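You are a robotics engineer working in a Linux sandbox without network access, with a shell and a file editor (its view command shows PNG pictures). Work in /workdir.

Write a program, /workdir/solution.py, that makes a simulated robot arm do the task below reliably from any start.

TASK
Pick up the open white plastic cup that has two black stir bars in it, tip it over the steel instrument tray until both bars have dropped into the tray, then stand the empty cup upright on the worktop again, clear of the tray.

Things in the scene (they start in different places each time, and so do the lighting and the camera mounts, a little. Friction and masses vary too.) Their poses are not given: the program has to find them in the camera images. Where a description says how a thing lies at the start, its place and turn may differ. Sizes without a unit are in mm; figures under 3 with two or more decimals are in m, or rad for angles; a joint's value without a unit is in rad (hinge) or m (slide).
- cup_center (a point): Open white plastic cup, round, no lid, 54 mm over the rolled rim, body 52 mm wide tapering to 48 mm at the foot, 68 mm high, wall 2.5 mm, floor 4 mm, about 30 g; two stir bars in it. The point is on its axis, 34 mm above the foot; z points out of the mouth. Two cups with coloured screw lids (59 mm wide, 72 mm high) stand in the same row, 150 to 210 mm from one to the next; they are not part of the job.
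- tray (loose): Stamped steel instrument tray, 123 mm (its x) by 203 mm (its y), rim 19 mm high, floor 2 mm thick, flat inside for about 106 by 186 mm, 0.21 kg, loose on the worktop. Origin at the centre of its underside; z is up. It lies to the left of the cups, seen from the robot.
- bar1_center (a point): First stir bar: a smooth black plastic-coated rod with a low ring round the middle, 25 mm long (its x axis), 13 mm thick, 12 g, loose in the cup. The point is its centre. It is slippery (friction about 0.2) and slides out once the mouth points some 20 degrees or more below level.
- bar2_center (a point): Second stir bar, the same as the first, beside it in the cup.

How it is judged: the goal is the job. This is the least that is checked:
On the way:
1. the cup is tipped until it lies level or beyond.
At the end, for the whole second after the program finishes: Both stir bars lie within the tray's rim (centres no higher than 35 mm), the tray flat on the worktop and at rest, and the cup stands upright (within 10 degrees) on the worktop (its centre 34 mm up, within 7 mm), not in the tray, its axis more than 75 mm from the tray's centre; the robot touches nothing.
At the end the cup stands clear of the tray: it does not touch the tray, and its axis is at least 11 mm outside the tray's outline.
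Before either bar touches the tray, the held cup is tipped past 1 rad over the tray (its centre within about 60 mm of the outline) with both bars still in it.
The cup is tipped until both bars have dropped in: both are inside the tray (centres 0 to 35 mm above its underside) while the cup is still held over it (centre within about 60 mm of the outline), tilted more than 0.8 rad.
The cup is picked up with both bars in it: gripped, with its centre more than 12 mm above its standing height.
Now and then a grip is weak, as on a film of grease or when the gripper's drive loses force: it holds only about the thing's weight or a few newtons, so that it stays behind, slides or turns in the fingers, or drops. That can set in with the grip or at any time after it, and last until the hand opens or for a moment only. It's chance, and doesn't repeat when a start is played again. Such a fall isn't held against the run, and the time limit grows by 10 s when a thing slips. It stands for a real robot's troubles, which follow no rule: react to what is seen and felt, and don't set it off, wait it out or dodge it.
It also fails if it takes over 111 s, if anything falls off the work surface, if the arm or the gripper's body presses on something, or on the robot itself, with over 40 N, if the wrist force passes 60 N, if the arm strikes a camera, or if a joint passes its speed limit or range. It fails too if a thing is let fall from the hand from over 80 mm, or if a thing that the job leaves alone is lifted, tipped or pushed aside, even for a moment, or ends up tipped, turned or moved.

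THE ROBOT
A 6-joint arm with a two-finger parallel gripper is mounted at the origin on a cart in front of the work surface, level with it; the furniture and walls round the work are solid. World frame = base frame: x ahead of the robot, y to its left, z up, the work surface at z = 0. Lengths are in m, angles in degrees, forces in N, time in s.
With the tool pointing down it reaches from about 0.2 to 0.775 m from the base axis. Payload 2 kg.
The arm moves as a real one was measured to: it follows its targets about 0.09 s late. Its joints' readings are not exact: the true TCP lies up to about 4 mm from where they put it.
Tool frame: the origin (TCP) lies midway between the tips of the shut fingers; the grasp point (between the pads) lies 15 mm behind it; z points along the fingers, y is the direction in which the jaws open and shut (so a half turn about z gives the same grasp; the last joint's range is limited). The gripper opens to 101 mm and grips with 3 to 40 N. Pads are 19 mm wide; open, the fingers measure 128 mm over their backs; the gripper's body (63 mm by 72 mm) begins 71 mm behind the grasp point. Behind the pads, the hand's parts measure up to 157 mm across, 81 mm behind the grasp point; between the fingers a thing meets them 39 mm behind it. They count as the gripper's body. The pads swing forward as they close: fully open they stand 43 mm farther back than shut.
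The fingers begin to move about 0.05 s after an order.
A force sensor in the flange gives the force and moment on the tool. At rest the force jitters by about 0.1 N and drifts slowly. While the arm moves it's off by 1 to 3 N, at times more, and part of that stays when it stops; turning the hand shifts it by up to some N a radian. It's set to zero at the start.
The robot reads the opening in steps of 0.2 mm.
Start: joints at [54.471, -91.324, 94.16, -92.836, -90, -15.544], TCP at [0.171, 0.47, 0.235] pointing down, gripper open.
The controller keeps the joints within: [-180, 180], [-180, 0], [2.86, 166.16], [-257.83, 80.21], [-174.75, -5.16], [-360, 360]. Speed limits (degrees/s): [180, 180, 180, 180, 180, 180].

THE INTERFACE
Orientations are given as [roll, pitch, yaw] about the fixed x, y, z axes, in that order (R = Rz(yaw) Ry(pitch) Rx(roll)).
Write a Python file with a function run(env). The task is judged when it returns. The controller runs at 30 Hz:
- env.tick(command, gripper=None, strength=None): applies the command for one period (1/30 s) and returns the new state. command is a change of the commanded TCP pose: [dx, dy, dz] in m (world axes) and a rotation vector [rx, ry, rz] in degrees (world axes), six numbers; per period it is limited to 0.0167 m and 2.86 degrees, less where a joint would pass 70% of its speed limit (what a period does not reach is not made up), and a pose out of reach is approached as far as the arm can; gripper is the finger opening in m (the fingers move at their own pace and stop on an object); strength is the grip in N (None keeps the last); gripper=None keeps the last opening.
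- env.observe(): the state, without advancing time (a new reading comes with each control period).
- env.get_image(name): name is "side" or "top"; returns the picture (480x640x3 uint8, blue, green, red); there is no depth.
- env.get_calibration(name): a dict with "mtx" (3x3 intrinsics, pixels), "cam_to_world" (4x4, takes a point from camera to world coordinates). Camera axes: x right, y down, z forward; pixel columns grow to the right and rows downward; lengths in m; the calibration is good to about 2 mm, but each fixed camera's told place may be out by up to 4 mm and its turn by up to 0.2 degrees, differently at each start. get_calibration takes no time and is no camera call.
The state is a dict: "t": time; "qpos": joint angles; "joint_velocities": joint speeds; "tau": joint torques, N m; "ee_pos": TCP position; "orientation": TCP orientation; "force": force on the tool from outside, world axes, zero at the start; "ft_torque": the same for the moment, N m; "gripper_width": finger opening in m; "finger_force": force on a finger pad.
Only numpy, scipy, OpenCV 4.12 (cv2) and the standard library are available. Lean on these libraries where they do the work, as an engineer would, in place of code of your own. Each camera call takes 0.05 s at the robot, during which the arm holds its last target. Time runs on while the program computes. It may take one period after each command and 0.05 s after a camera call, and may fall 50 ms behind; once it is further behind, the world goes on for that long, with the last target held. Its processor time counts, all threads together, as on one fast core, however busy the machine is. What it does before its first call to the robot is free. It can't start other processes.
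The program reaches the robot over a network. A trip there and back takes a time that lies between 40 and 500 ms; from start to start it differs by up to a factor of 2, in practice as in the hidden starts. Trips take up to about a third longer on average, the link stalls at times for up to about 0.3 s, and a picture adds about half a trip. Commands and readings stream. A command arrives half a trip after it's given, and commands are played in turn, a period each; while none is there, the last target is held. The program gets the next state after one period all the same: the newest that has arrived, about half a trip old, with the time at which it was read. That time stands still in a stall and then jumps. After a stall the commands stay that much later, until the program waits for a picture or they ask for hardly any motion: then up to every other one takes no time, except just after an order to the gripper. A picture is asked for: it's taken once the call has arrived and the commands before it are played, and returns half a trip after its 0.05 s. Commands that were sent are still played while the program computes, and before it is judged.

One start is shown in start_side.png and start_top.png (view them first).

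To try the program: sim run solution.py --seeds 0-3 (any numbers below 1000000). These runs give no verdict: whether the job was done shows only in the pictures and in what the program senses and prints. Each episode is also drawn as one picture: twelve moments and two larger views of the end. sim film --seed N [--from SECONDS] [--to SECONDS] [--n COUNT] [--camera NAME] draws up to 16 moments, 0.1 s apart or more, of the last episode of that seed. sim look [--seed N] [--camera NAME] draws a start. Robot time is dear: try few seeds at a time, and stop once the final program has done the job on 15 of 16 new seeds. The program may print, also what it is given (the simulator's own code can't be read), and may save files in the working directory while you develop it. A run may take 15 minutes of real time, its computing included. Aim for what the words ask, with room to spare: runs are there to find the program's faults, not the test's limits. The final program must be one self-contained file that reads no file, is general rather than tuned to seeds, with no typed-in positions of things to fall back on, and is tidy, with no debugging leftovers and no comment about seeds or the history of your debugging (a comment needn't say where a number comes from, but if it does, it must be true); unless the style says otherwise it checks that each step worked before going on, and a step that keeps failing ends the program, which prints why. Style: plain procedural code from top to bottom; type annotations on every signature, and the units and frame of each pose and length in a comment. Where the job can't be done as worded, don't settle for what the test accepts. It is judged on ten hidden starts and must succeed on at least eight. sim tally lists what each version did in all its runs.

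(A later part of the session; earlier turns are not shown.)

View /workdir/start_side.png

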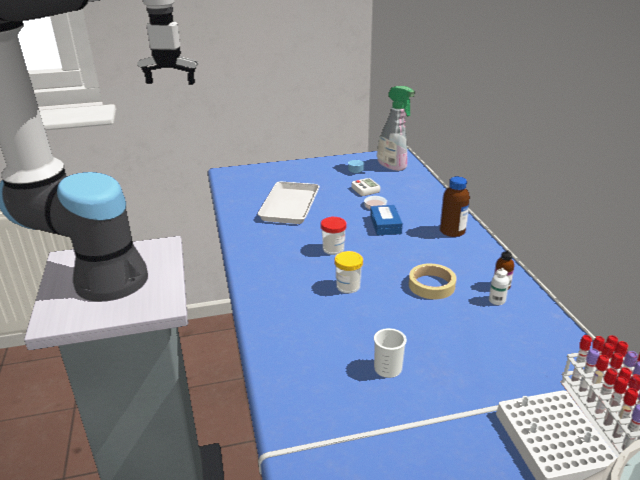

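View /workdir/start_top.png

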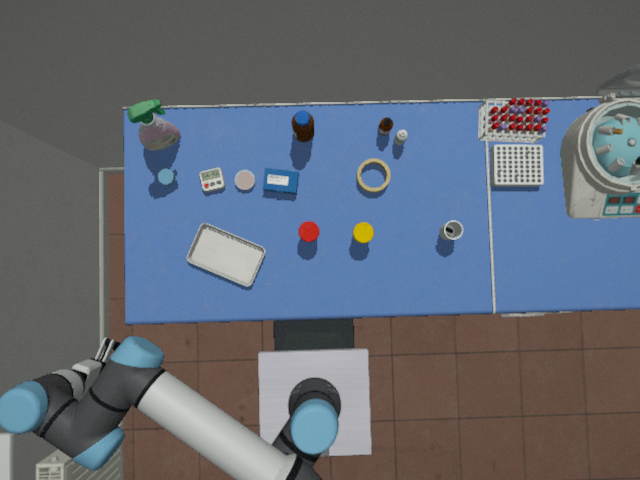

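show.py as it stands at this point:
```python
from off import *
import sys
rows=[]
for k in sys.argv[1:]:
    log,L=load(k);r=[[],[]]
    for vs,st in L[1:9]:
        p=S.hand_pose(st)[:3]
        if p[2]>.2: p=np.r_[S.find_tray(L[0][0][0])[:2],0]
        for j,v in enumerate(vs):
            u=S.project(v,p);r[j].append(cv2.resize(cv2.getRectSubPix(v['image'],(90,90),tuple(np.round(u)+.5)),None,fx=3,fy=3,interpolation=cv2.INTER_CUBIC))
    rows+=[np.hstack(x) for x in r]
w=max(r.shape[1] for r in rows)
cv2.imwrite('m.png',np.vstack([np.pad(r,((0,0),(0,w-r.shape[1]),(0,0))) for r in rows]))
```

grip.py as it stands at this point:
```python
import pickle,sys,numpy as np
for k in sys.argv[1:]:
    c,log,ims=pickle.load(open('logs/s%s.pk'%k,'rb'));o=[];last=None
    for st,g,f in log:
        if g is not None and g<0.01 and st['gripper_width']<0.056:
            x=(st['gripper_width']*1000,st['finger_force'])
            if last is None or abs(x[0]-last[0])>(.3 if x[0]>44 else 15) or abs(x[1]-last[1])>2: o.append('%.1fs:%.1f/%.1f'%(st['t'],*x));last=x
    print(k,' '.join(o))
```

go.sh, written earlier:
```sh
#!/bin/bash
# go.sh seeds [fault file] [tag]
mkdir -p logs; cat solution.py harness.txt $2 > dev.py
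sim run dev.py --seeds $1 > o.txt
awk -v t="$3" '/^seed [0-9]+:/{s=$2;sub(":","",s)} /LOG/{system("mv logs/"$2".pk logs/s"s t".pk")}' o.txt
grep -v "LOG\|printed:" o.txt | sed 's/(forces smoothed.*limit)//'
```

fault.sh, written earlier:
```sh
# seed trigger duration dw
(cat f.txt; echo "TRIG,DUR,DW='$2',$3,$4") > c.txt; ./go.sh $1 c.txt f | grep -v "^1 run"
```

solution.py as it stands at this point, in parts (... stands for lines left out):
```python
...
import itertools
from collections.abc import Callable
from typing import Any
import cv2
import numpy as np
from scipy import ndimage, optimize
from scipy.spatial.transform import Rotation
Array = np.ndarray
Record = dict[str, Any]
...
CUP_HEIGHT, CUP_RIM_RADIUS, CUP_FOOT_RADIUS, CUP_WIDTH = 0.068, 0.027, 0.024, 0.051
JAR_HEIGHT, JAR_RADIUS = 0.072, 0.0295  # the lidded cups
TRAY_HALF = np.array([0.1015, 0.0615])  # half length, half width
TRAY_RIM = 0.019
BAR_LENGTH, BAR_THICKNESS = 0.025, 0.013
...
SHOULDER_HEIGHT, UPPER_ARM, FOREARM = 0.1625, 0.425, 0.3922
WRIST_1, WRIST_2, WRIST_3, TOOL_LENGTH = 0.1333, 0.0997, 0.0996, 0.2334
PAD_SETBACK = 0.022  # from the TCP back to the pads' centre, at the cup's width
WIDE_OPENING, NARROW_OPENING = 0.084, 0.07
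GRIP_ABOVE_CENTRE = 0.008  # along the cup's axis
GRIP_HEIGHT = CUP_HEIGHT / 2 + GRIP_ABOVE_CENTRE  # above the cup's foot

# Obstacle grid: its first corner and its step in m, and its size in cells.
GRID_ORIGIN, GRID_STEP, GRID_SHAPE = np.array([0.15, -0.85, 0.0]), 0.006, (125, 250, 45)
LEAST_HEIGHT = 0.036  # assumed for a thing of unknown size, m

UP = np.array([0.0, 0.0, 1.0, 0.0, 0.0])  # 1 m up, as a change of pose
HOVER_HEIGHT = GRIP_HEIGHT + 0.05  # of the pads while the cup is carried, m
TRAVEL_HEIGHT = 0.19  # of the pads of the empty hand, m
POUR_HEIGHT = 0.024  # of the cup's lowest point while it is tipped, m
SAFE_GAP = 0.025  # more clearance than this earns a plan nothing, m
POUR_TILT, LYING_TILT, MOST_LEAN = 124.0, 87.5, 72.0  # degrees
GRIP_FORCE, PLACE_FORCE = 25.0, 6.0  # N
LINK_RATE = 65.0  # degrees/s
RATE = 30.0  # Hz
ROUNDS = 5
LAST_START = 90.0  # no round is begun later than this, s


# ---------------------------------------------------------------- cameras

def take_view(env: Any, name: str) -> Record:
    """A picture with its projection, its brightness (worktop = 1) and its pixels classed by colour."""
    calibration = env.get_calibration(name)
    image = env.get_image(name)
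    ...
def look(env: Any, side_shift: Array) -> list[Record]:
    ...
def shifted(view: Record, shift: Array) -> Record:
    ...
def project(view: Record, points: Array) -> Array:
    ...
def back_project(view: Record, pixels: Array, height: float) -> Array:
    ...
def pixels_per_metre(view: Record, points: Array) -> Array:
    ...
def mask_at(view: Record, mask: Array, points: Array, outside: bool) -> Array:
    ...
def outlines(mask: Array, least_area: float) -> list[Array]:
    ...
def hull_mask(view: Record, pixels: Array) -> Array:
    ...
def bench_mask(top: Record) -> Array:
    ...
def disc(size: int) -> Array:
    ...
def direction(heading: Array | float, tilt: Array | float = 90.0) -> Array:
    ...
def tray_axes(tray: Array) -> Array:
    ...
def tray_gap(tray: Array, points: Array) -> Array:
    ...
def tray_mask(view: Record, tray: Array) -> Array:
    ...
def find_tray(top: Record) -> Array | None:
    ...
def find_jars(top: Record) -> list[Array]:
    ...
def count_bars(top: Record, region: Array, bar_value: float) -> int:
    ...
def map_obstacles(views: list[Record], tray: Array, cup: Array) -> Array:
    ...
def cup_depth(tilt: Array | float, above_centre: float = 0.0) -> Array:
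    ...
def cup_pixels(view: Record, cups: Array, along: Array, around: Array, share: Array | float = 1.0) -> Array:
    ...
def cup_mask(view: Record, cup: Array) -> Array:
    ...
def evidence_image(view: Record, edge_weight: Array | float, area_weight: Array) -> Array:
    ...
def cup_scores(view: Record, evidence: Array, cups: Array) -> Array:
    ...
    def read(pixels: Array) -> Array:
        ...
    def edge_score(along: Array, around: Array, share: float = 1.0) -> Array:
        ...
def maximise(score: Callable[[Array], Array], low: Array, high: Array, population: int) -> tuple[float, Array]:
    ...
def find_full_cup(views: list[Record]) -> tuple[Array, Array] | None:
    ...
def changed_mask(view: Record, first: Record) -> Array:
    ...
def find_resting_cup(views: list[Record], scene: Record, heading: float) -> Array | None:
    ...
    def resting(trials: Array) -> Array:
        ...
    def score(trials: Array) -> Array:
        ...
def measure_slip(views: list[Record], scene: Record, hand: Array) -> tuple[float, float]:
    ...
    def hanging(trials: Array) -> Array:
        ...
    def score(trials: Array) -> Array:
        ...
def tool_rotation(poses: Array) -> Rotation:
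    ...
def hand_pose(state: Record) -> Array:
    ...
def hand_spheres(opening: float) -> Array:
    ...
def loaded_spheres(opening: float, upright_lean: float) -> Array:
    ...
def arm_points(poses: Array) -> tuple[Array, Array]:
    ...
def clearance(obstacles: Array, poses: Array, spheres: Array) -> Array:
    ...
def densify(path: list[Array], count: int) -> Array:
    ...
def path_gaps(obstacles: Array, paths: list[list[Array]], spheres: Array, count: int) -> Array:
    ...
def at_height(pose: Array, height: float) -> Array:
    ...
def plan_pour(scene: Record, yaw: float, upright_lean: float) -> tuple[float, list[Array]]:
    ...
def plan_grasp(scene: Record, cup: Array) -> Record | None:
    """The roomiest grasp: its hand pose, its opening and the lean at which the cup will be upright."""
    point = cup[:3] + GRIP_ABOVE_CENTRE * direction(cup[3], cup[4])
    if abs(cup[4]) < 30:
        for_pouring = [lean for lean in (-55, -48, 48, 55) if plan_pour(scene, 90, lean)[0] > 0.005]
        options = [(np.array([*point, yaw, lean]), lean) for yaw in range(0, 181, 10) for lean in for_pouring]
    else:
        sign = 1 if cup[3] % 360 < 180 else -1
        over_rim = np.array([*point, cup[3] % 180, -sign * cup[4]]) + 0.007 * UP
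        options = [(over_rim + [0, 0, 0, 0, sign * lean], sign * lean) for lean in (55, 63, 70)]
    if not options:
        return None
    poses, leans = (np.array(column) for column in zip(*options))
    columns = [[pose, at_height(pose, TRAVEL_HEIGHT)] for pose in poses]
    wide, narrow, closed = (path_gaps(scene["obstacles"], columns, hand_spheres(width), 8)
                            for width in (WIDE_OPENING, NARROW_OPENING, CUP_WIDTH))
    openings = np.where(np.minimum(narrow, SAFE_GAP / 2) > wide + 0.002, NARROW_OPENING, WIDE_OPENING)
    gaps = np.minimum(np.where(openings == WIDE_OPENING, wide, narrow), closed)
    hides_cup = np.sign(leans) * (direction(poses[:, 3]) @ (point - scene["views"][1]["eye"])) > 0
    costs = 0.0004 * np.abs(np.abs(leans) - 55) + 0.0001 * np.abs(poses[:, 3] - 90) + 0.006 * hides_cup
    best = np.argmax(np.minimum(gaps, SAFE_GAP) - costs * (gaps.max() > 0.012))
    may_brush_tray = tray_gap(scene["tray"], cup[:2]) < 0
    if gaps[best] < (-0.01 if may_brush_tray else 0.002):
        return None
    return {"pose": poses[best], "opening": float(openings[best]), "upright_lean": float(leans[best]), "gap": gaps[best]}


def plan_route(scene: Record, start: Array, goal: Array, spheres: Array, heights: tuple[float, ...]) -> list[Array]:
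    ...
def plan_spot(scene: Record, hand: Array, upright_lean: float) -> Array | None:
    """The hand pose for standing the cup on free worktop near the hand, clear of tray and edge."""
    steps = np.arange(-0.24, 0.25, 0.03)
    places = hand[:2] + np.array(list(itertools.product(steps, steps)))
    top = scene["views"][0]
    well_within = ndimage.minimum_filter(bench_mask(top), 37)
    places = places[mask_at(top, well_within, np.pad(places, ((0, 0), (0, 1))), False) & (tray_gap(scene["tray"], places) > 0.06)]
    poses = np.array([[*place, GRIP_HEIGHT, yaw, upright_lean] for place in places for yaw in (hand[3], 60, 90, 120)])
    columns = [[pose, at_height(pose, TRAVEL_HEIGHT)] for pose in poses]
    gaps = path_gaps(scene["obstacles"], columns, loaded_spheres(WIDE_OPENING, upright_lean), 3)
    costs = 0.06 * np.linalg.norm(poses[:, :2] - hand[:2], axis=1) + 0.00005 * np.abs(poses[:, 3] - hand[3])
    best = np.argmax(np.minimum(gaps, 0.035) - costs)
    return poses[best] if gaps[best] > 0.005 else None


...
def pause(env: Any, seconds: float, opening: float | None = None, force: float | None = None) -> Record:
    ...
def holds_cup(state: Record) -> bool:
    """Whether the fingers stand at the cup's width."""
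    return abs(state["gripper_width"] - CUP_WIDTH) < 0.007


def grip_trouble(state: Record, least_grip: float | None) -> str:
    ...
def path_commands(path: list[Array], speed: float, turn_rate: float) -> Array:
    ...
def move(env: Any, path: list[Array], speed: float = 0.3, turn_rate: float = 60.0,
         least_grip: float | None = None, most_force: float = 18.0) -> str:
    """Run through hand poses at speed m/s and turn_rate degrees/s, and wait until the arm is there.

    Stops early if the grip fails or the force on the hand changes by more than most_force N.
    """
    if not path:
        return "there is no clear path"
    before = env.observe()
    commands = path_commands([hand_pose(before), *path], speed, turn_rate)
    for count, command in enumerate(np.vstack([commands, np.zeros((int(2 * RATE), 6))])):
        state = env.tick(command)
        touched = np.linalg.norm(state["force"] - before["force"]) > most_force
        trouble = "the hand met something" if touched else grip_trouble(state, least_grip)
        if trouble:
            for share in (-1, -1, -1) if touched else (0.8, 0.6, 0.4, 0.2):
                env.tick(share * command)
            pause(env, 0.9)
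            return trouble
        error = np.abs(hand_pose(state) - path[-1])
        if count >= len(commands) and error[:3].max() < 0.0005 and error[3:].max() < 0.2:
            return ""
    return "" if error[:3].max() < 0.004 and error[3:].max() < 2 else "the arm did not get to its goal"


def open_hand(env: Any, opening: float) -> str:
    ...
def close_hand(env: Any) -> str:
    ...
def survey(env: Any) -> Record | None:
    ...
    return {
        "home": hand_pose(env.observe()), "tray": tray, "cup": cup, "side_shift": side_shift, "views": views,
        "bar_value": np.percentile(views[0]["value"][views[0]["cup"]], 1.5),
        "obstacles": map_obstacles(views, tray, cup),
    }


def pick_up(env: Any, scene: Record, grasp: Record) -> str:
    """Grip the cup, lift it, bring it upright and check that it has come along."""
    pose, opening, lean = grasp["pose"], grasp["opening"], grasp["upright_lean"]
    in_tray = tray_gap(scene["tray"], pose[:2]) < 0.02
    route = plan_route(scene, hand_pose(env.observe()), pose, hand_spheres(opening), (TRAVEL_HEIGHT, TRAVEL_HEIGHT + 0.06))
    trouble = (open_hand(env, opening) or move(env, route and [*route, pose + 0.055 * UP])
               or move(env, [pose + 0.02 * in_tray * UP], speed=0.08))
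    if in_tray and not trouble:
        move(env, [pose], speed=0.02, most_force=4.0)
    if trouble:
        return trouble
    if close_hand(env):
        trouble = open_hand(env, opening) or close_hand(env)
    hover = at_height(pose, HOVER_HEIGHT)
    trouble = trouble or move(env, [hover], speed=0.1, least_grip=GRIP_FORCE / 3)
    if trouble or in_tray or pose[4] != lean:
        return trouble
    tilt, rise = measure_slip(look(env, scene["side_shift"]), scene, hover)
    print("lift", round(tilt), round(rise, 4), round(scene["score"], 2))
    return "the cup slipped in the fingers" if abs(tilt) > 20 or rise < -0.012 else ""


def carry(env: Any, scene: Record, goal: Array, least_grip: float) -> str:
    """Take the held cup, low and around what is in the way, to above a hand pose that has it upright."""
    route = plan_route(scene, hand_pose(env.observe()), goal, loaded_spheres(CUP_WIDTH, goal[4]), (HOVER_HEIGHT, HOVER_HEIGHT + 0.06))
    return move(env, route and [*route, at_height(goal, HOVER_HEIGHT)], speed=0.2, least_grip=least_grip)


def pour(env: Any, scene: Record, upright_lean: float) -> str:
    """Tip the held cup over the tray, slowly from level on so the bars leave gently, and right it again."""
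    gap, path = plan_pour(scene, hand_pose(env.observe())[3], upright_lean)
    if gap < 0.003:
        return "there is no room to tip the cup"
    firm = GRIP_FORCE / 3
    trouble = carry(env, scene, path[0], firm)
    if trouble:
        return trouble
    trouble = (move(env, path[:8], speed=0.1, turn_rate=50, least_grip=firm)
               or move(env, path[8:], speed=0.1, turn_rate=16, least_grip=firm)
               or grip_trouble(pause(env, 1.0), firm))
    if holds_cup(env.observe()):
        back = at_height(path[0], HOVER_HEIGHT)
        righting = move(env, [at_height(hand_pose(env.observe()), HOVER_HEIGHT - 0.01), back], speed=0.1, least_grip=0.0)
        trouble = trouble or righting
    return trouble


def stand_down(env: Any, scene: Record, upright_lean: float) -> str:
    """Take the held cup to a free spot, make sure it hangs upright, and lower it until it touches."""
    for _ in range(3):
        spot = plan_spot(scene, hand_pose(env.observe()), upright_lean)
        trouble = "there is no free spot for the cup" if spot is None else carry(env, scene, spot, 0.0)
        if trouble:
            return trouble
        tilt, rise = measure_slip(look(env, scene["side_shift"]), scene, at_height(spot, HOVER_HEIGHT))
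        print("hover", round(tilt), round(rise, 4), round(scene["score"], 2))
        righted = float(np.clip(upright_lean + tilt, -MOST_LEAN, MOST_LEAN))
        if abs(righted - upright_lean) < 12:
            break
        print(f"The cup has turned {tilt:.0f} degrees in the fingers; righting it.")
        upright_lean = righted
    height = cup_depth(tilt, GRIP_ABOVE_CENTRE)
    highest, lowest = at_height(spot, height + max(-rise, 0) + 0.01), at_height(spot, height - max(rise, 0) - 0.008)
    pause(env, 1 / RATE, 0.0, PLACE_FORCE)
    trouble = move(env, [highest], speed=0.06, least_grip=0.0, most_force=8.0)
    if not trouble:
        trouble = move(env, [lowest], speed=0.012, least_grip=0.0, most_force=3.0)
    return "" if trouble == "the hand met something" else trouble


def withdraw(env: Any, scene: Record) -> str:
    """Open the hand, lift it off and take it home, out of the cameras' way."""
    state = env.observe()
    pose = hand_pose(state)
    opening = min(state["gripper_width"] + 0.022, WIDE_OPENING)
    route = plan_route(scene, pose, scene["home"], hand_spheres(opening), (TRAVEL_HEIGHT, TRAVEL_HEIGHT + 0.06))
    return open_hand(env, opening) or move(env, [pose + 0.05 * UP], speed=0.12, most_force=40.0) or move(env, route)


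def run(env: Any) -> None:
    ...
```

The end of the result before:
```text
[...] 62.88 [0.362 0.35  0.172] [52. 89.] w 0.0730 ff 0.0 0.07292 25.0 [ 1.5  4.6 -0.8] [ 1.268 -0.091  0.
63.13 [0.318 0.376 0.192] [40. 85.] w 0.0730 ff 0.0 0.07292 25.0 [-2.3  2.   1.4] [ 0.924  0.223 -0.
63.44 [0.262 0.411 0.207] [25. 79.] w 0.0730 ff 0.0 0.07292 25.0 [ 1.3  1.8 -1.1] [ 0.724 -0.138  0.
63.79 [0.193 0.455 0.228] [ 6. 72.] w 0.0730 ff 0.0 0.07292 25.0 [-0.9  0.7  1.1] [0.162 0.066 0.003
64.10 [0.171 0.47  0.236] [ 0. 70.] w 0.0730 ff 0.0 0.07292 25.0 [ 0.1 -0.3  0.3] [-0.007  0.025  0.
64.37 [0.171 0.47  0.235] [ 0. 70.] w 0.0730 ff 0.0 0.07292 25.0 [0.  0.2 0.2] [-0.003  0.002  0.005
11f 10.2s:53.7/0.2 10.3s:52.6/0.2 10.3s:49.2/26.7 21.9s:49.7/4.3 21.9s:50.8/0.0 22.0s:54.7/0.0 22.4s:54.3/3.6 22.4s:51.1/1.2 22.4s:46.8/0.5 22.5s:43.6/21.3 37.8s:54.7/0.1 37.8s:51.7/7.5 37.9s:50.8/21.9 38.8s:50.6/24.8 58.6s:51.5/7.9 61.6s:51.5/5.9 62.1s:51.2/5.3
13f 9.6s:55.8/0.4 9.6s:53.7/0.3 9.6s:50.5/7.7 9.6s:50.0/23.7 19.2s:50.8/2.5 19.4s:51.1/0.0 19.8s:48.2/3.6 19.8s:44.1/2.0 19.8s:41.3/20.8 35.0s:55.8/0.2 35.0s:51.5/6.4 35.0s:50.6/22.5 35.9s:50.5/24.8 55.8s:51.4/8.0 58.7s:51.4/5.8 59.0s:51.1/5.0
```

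```bash
cd /workdir; python3 - <<'E'
s=open('solution.py').read()
def rep(a,b,n=1):
    global s
    assert s.count(a)==n,a
    s=s.replace(a,b)
rep("CUP_WIDTH) < 0.007","CUP_WIDTH) < 0.006")
a=s.index("def pick_up(");b=s.index("def carry(")
s=s[:a]+'''def lower(env: Any, rest: Array, rise: float) -> str:
    """Lower the held cup until it touches, near the hand pose rest, and let go of it.

    rise is how much higher in m the cup may sit in the fingers. The grip is eased first, so that
    the cup gives way in it during the time it takes to feel the touch and stop.
    """
    near = min(rest[2] + max(-rise, 0) + 0.01, hand_pose(pause(env, 0.3, 0.0, PLACE_FORCE))[2])
    trouble = (move(env, [at_height(rest, near)], speed=0.06, least_grip=0.0, most_force=8.0)
               or move(env, [rest - (max(rise, 0) + 0.008) * UP], speed=0.012, least_grip=0.0, most_force=3.0))
    return open_hand(env, NARROW_OPENING) if trouble in ("", TOUCHED) else trouble


def pick_up(env: Any, scene: Record, grasp: Record) -> str:
    """Grip the cup, lift it and check that it has come along; if it slips, put it back."""
    pose, opening = grasp["pose"], grasp["opening"]
    by_tray = tray_gap(scene["tray"], pose[:2]) < 0.02
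    route = plan_route(scene, hand_pose(env.observe()), pose, hand_spheres(opening), TRAVEL_HEIGHTS)
    trouble = (open_hand(env, opening) or move(env, route and [*route, pose + 0.055 * UP])
               or move(env, [pose + 0.02 * by_tray * UP], speed=0.08))
    if by_tray and not trouble:
        trouble = move(env, [pose], speed=0.02, most_force=4.0).replace(TOUCHED, "")  # a finger may rest on the rim
    if trouble:
        return trouble
    if close_hand(env):
        print("Setback: the grip is not firm; gripping again.")
        trouble = open_hand(env, opening) or close_hand(env)
    hover, rise = at_height(pose, HOVER_HEIGHT), 0.0
    trouble = trouble or move(env, [hover], speed=0.1, least_grip=FIRM_GRIP)
    if not trouble and not by_tray and pose[4] == grasp["upright_lean"]:
        tilt, rise = measure_slip(look(env, scene["side_shift"]), scene, hover)
        print("lift", round(tilt), round(rise, 4), round(scene["score"], 2))
        if abs(tilt) > 20:
            return "the cup turned in the fingers"
        if rise < -0.014:
            trouble = "the cup slid in the fingers"
    if trouble and holds_cup(env.observe()):
        return lower(env, pose + 0.005 * UP, rise) or trouble
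    return trouble


'''+s[b:]
a=s.index("    height = cup_depth(tilt, GRIP_ABOVE_CENTRE)");b=s.index("def withdraw(")
s=s[:a]+'''    return lower(env, at_height(spot, cup_depth(tilt, GRIP_ABOVE_CENTRE)), rise)


'''+s[b:]
rep('"the hand met something" if touched','TOUCHED if touched')
rep("(TRAVEL_HEIGHT, TRAVEL_HEIGHT + 0.06)","TRAVEL_HEIGHTS")
rep("TRAVEL_HEIGHT = 0.19  #","TRAVEL_HEIGHTS = (0.19, 0.25)  #")
rep("TRAVEL_HEIGHT)","TRAVEL_HEIGHTS[0])",2)
rep("    firm = GRIP_FORCE / 3\n","")
s=s.replace(", firm)",", FIRM_GRIP)").replace("least_grip=firm","least_grip=FIRM_GRIP")
rep("GRIP_FORCE, PLACE_FORCE = 25.0, 6.0  # N\n","GRIP_FORCE, PLACE_FORCE = 25.0, 6.0  # ordered, N\nFIRM_GRIP = 8.0  # a pad force below this counts as weak, N\n")
rep("LAST_START = 90.0  # no round is begun later than this, s\n","LAST_START = 90.0  # no round is begun later than this, s\nTOUCHED = \"the hand met something\"\n")
rep('''min(state["gripper_width"] + 0.022, WIDE_OPENING)''','''state["gripper_width"] + 0.018 * (state["finger_force"] > 0.5)''')
rep('''    opening = state["gripper_width"] + 0.018 * (state["finger_force"] > 0.5)
''','''    opening = min(max(state["gripper_width"] + 0.018 * (state["finger_force"] > 0.3), 0.015), 0.1)
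''')
open('solution.py','w').write(s)
E
cat > turn.txt <<'E'
_pg=plan_grasp;_n=[0]
def plan_grasp(scene,cup):
    g=_pg(scene,cup);_n[0]+=1
    if _n[0]==1: g['pose'][4]-=np.sign(g['pose'][4])*65
    return g
E
./go.sh 15 turn.txt f | grep -v "^1 run"
./fault.sh 16 'True' 60 -0.05
./fault.sh 17 'np.linalg.norm(h[:2]-_F["p"][:2])>.04' 12 0.012
./fault.sh 18 'abs(h[4]-_F["L"])>105' 12 0.012
```

```text
seed 15: ran (75.58 s, 4.53 s of it while the program computed)
  peaks : {'wrist_N': 10.1, 'joint_speed': 0.43}
    [0.442, -0.085, 0.042, 90.0, -10.0] 0.084 0.036 2.1
    hover -57 0.0034 0.9
    The cup has turned -57 degrees in the fingers; righting it.
    hover -9 -0.0004 0.25
    shares []
    [3.8800e-01 3.1000e-02 3.6000e-02 6.5074e+01 2.0580e+00] 1.57 0
    [0.388, 0.031, 0.044, 90.0, -55.0] 0.084 0.027 40.1
    lift -7 -0.0008 1.2
    hover -2 0.0008 1.15
    shares [1.04 1.54]
    [ 3.8000e-01  3.1800e-01  3.6000e-02  8.1776e+01 -2.1260e+00] 2.05 3
    Done: both bars are in the tray and the cup stands clear of it.
seed 15 drawn, picture: /workdir/pics/film_29_15.png
seed 16: ran (63.99 s, 3.42 s of it while the program computed)
  peaks : {'wrist_N': 12.17, 'joint_speed': 0.35}
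    [0.495, 0.031, 0.042, 90.0, -55.0] 0.084 0.025 2.6
    FAULT at 9.0
    Setback: the grip went weak.
    shares []
    [ 4.94000e-01  3.00000e-02  3.60000e-02  1.03901e+02 -1.78700e+00] 2.06 0
    [0.495, 0.03, 0.044, 90.0, -55.0] 0.084 0.025 22.9
    lift -3 -0.0019 2.01
    hover 0 0.0011 1.79
    shares [0.92 1.05]
    [ 0.531  0.329  0.035 23.944 -0.784] 2.11 2
    Done: both bars are in the tray and the cup stands clear of it.
seed 16 drawn, picture: /workdir/pics/film_30_16.png
seed 17: ran (61.26 s, 3.29 s of it while the program computed)
  peaks : {'wrist_N': 14.79, 'joint_speed': 0.48}
    [0.392, -0.364, 0.042, 90.0, -55.0] 0.084 0.035 2.2
    lift 2 -0.0 2.15
    FAULT at 13.4
    Setback: the grip went weak.
    shares []
    [ 3.2900e-01 -1.5200e-01  2.7000e-02  9.5618e+01  8.7381e+01] 1.92 0
    [0.328, -0.144, 0.034, 95.618, -17.381] 0.084 0.003 22.0
    hover -2 0.0032 0.73
    shares [1.13 1.09]
    [3.1800e-01 2.4500e-01 3.5000e-02 6.6617e+01 6.3900e-01] 2.07 2
    Done: both bars are in the tray and the cup stands clear of it.
seed 17 drawn, picture: /workdir/pics/film_31_17.png
seed 18: ran (58.23 s, 3.29 s of it while the program computed)
  peaks : {'wrist_N': 8.95, 'joint_speed': 0.45}
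    [0.556, -0.302, 0.042, 90.0, 55.0] 0.084 0.036 2.1
    Setback: the grip is not firm; gripping again.
    lift 2 0.001 0.78
    FAULT at 25.2
    Setback: the grip went weak.
    shares [1.08 0.95]
    [4.3400e-01 3.2600e-01 2.8000e-02 8.1476e+01 8.9783e+01] 1.27 2
    [0.436, 0.334, 0.035, 81.476, -34.783] 0.084 0.013 32.9
    hover 0 0.0027 0.67
    shares [1.08 0.95]
    [ 0.379  0.227  0.037 17.841 -3.985] 1.63 2
    Done: both bars are in the tray and the cup stands clear of it.
seed 18 drawn, picture: /workdir/pics/film_32_18.png
```

```bash
cd /workdir; python3 show.py 15f 17f 18f; python3 grip.py 15f 16f 17f 18f; sim film --seed 17 --from 13 --to 16 --n 8
```

View /workdir/m.png

View /workdir/pics/film_31_17.png

```text
15f 8.3s:54.7/0.5 8.3s:50.8/18.2 8.4s:50.6/22.0 9.1s:50.5/24.9 29.6s:51.1/9.8 32.4s:51.2/7.4 32.5s:51.2/4.5 32.6s:50.9/4.3 32.7s:50.6/4.3 32.9s:50.3/5.1 45.7s:52.6/0.0 45.7s:49.1/25.0 64.4s:49.6/7.3 67.3s:49.6/4.7 67.7s:49.2/6.0
16f 9.0s:54.7/0.0 9.0s:51.1/23.8 9.7s:51.8/3.5 11.7s:51.7/6.8 29.3s:53.7/0.0 29.3s:51.2/24.6 51.3s:51.5/7.2 51.4s:51.5/10.0 54.5s:51.7/7.7 54.6s:51.7/5.5 55.0s:51.4/5.6
17f 9.1s:55.8/0.4 9.2s:51.5/7.3 9.2s:50.9/23.8 12.6s:48.6/31.2 13.9s:50.0/0.0 14.0s:49.6/5.1 14.0s:52.4/0.0 14.4s:55.6/0.0 14.5s:51.4/0.0 14.5s:47.1/0.0 14.6s:31.3/0.0 14.8s:12.2/0.0 28.6s:55.8/0.3 28.6s:51.5/2.2 28.6s:50.5/19.4 29.5s:50.2/25.0 29.7s:50.3/18.6 29.8s:49.7/28.8 48.2s:50.6/8.7 48.3s:50.9/6.9 51.9s:50.6/6.0
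18f 9.5s:53.7/0.3 9.5s:50.6/23.8 9.7s:48.9/19.2 9.7s:49.4/5.7 9.8s:49.6/2.3 12.4s:53.7/0.0 12.5s:49.6/9.8 12.5s:49.1/24.1 25.6s:49.9/1.6 25.7s:51.7/0.0 25.7s:55.6/0.0 26.2s:52.9/0.0 26.2s:48.6/0.0 26.2s:44.4/0.0 26.3s:31.9/4.8 26.4s:30.1/18.3 39.6s:53.7/0.1 39.6s:50.6/22.2 40.4s:50.3/23.9 46.1s:51.2/8.0 49.0s:51.1/5.8 49.4s:50.8/6.0
picture: /workdir/pics/part_0_17.png
```

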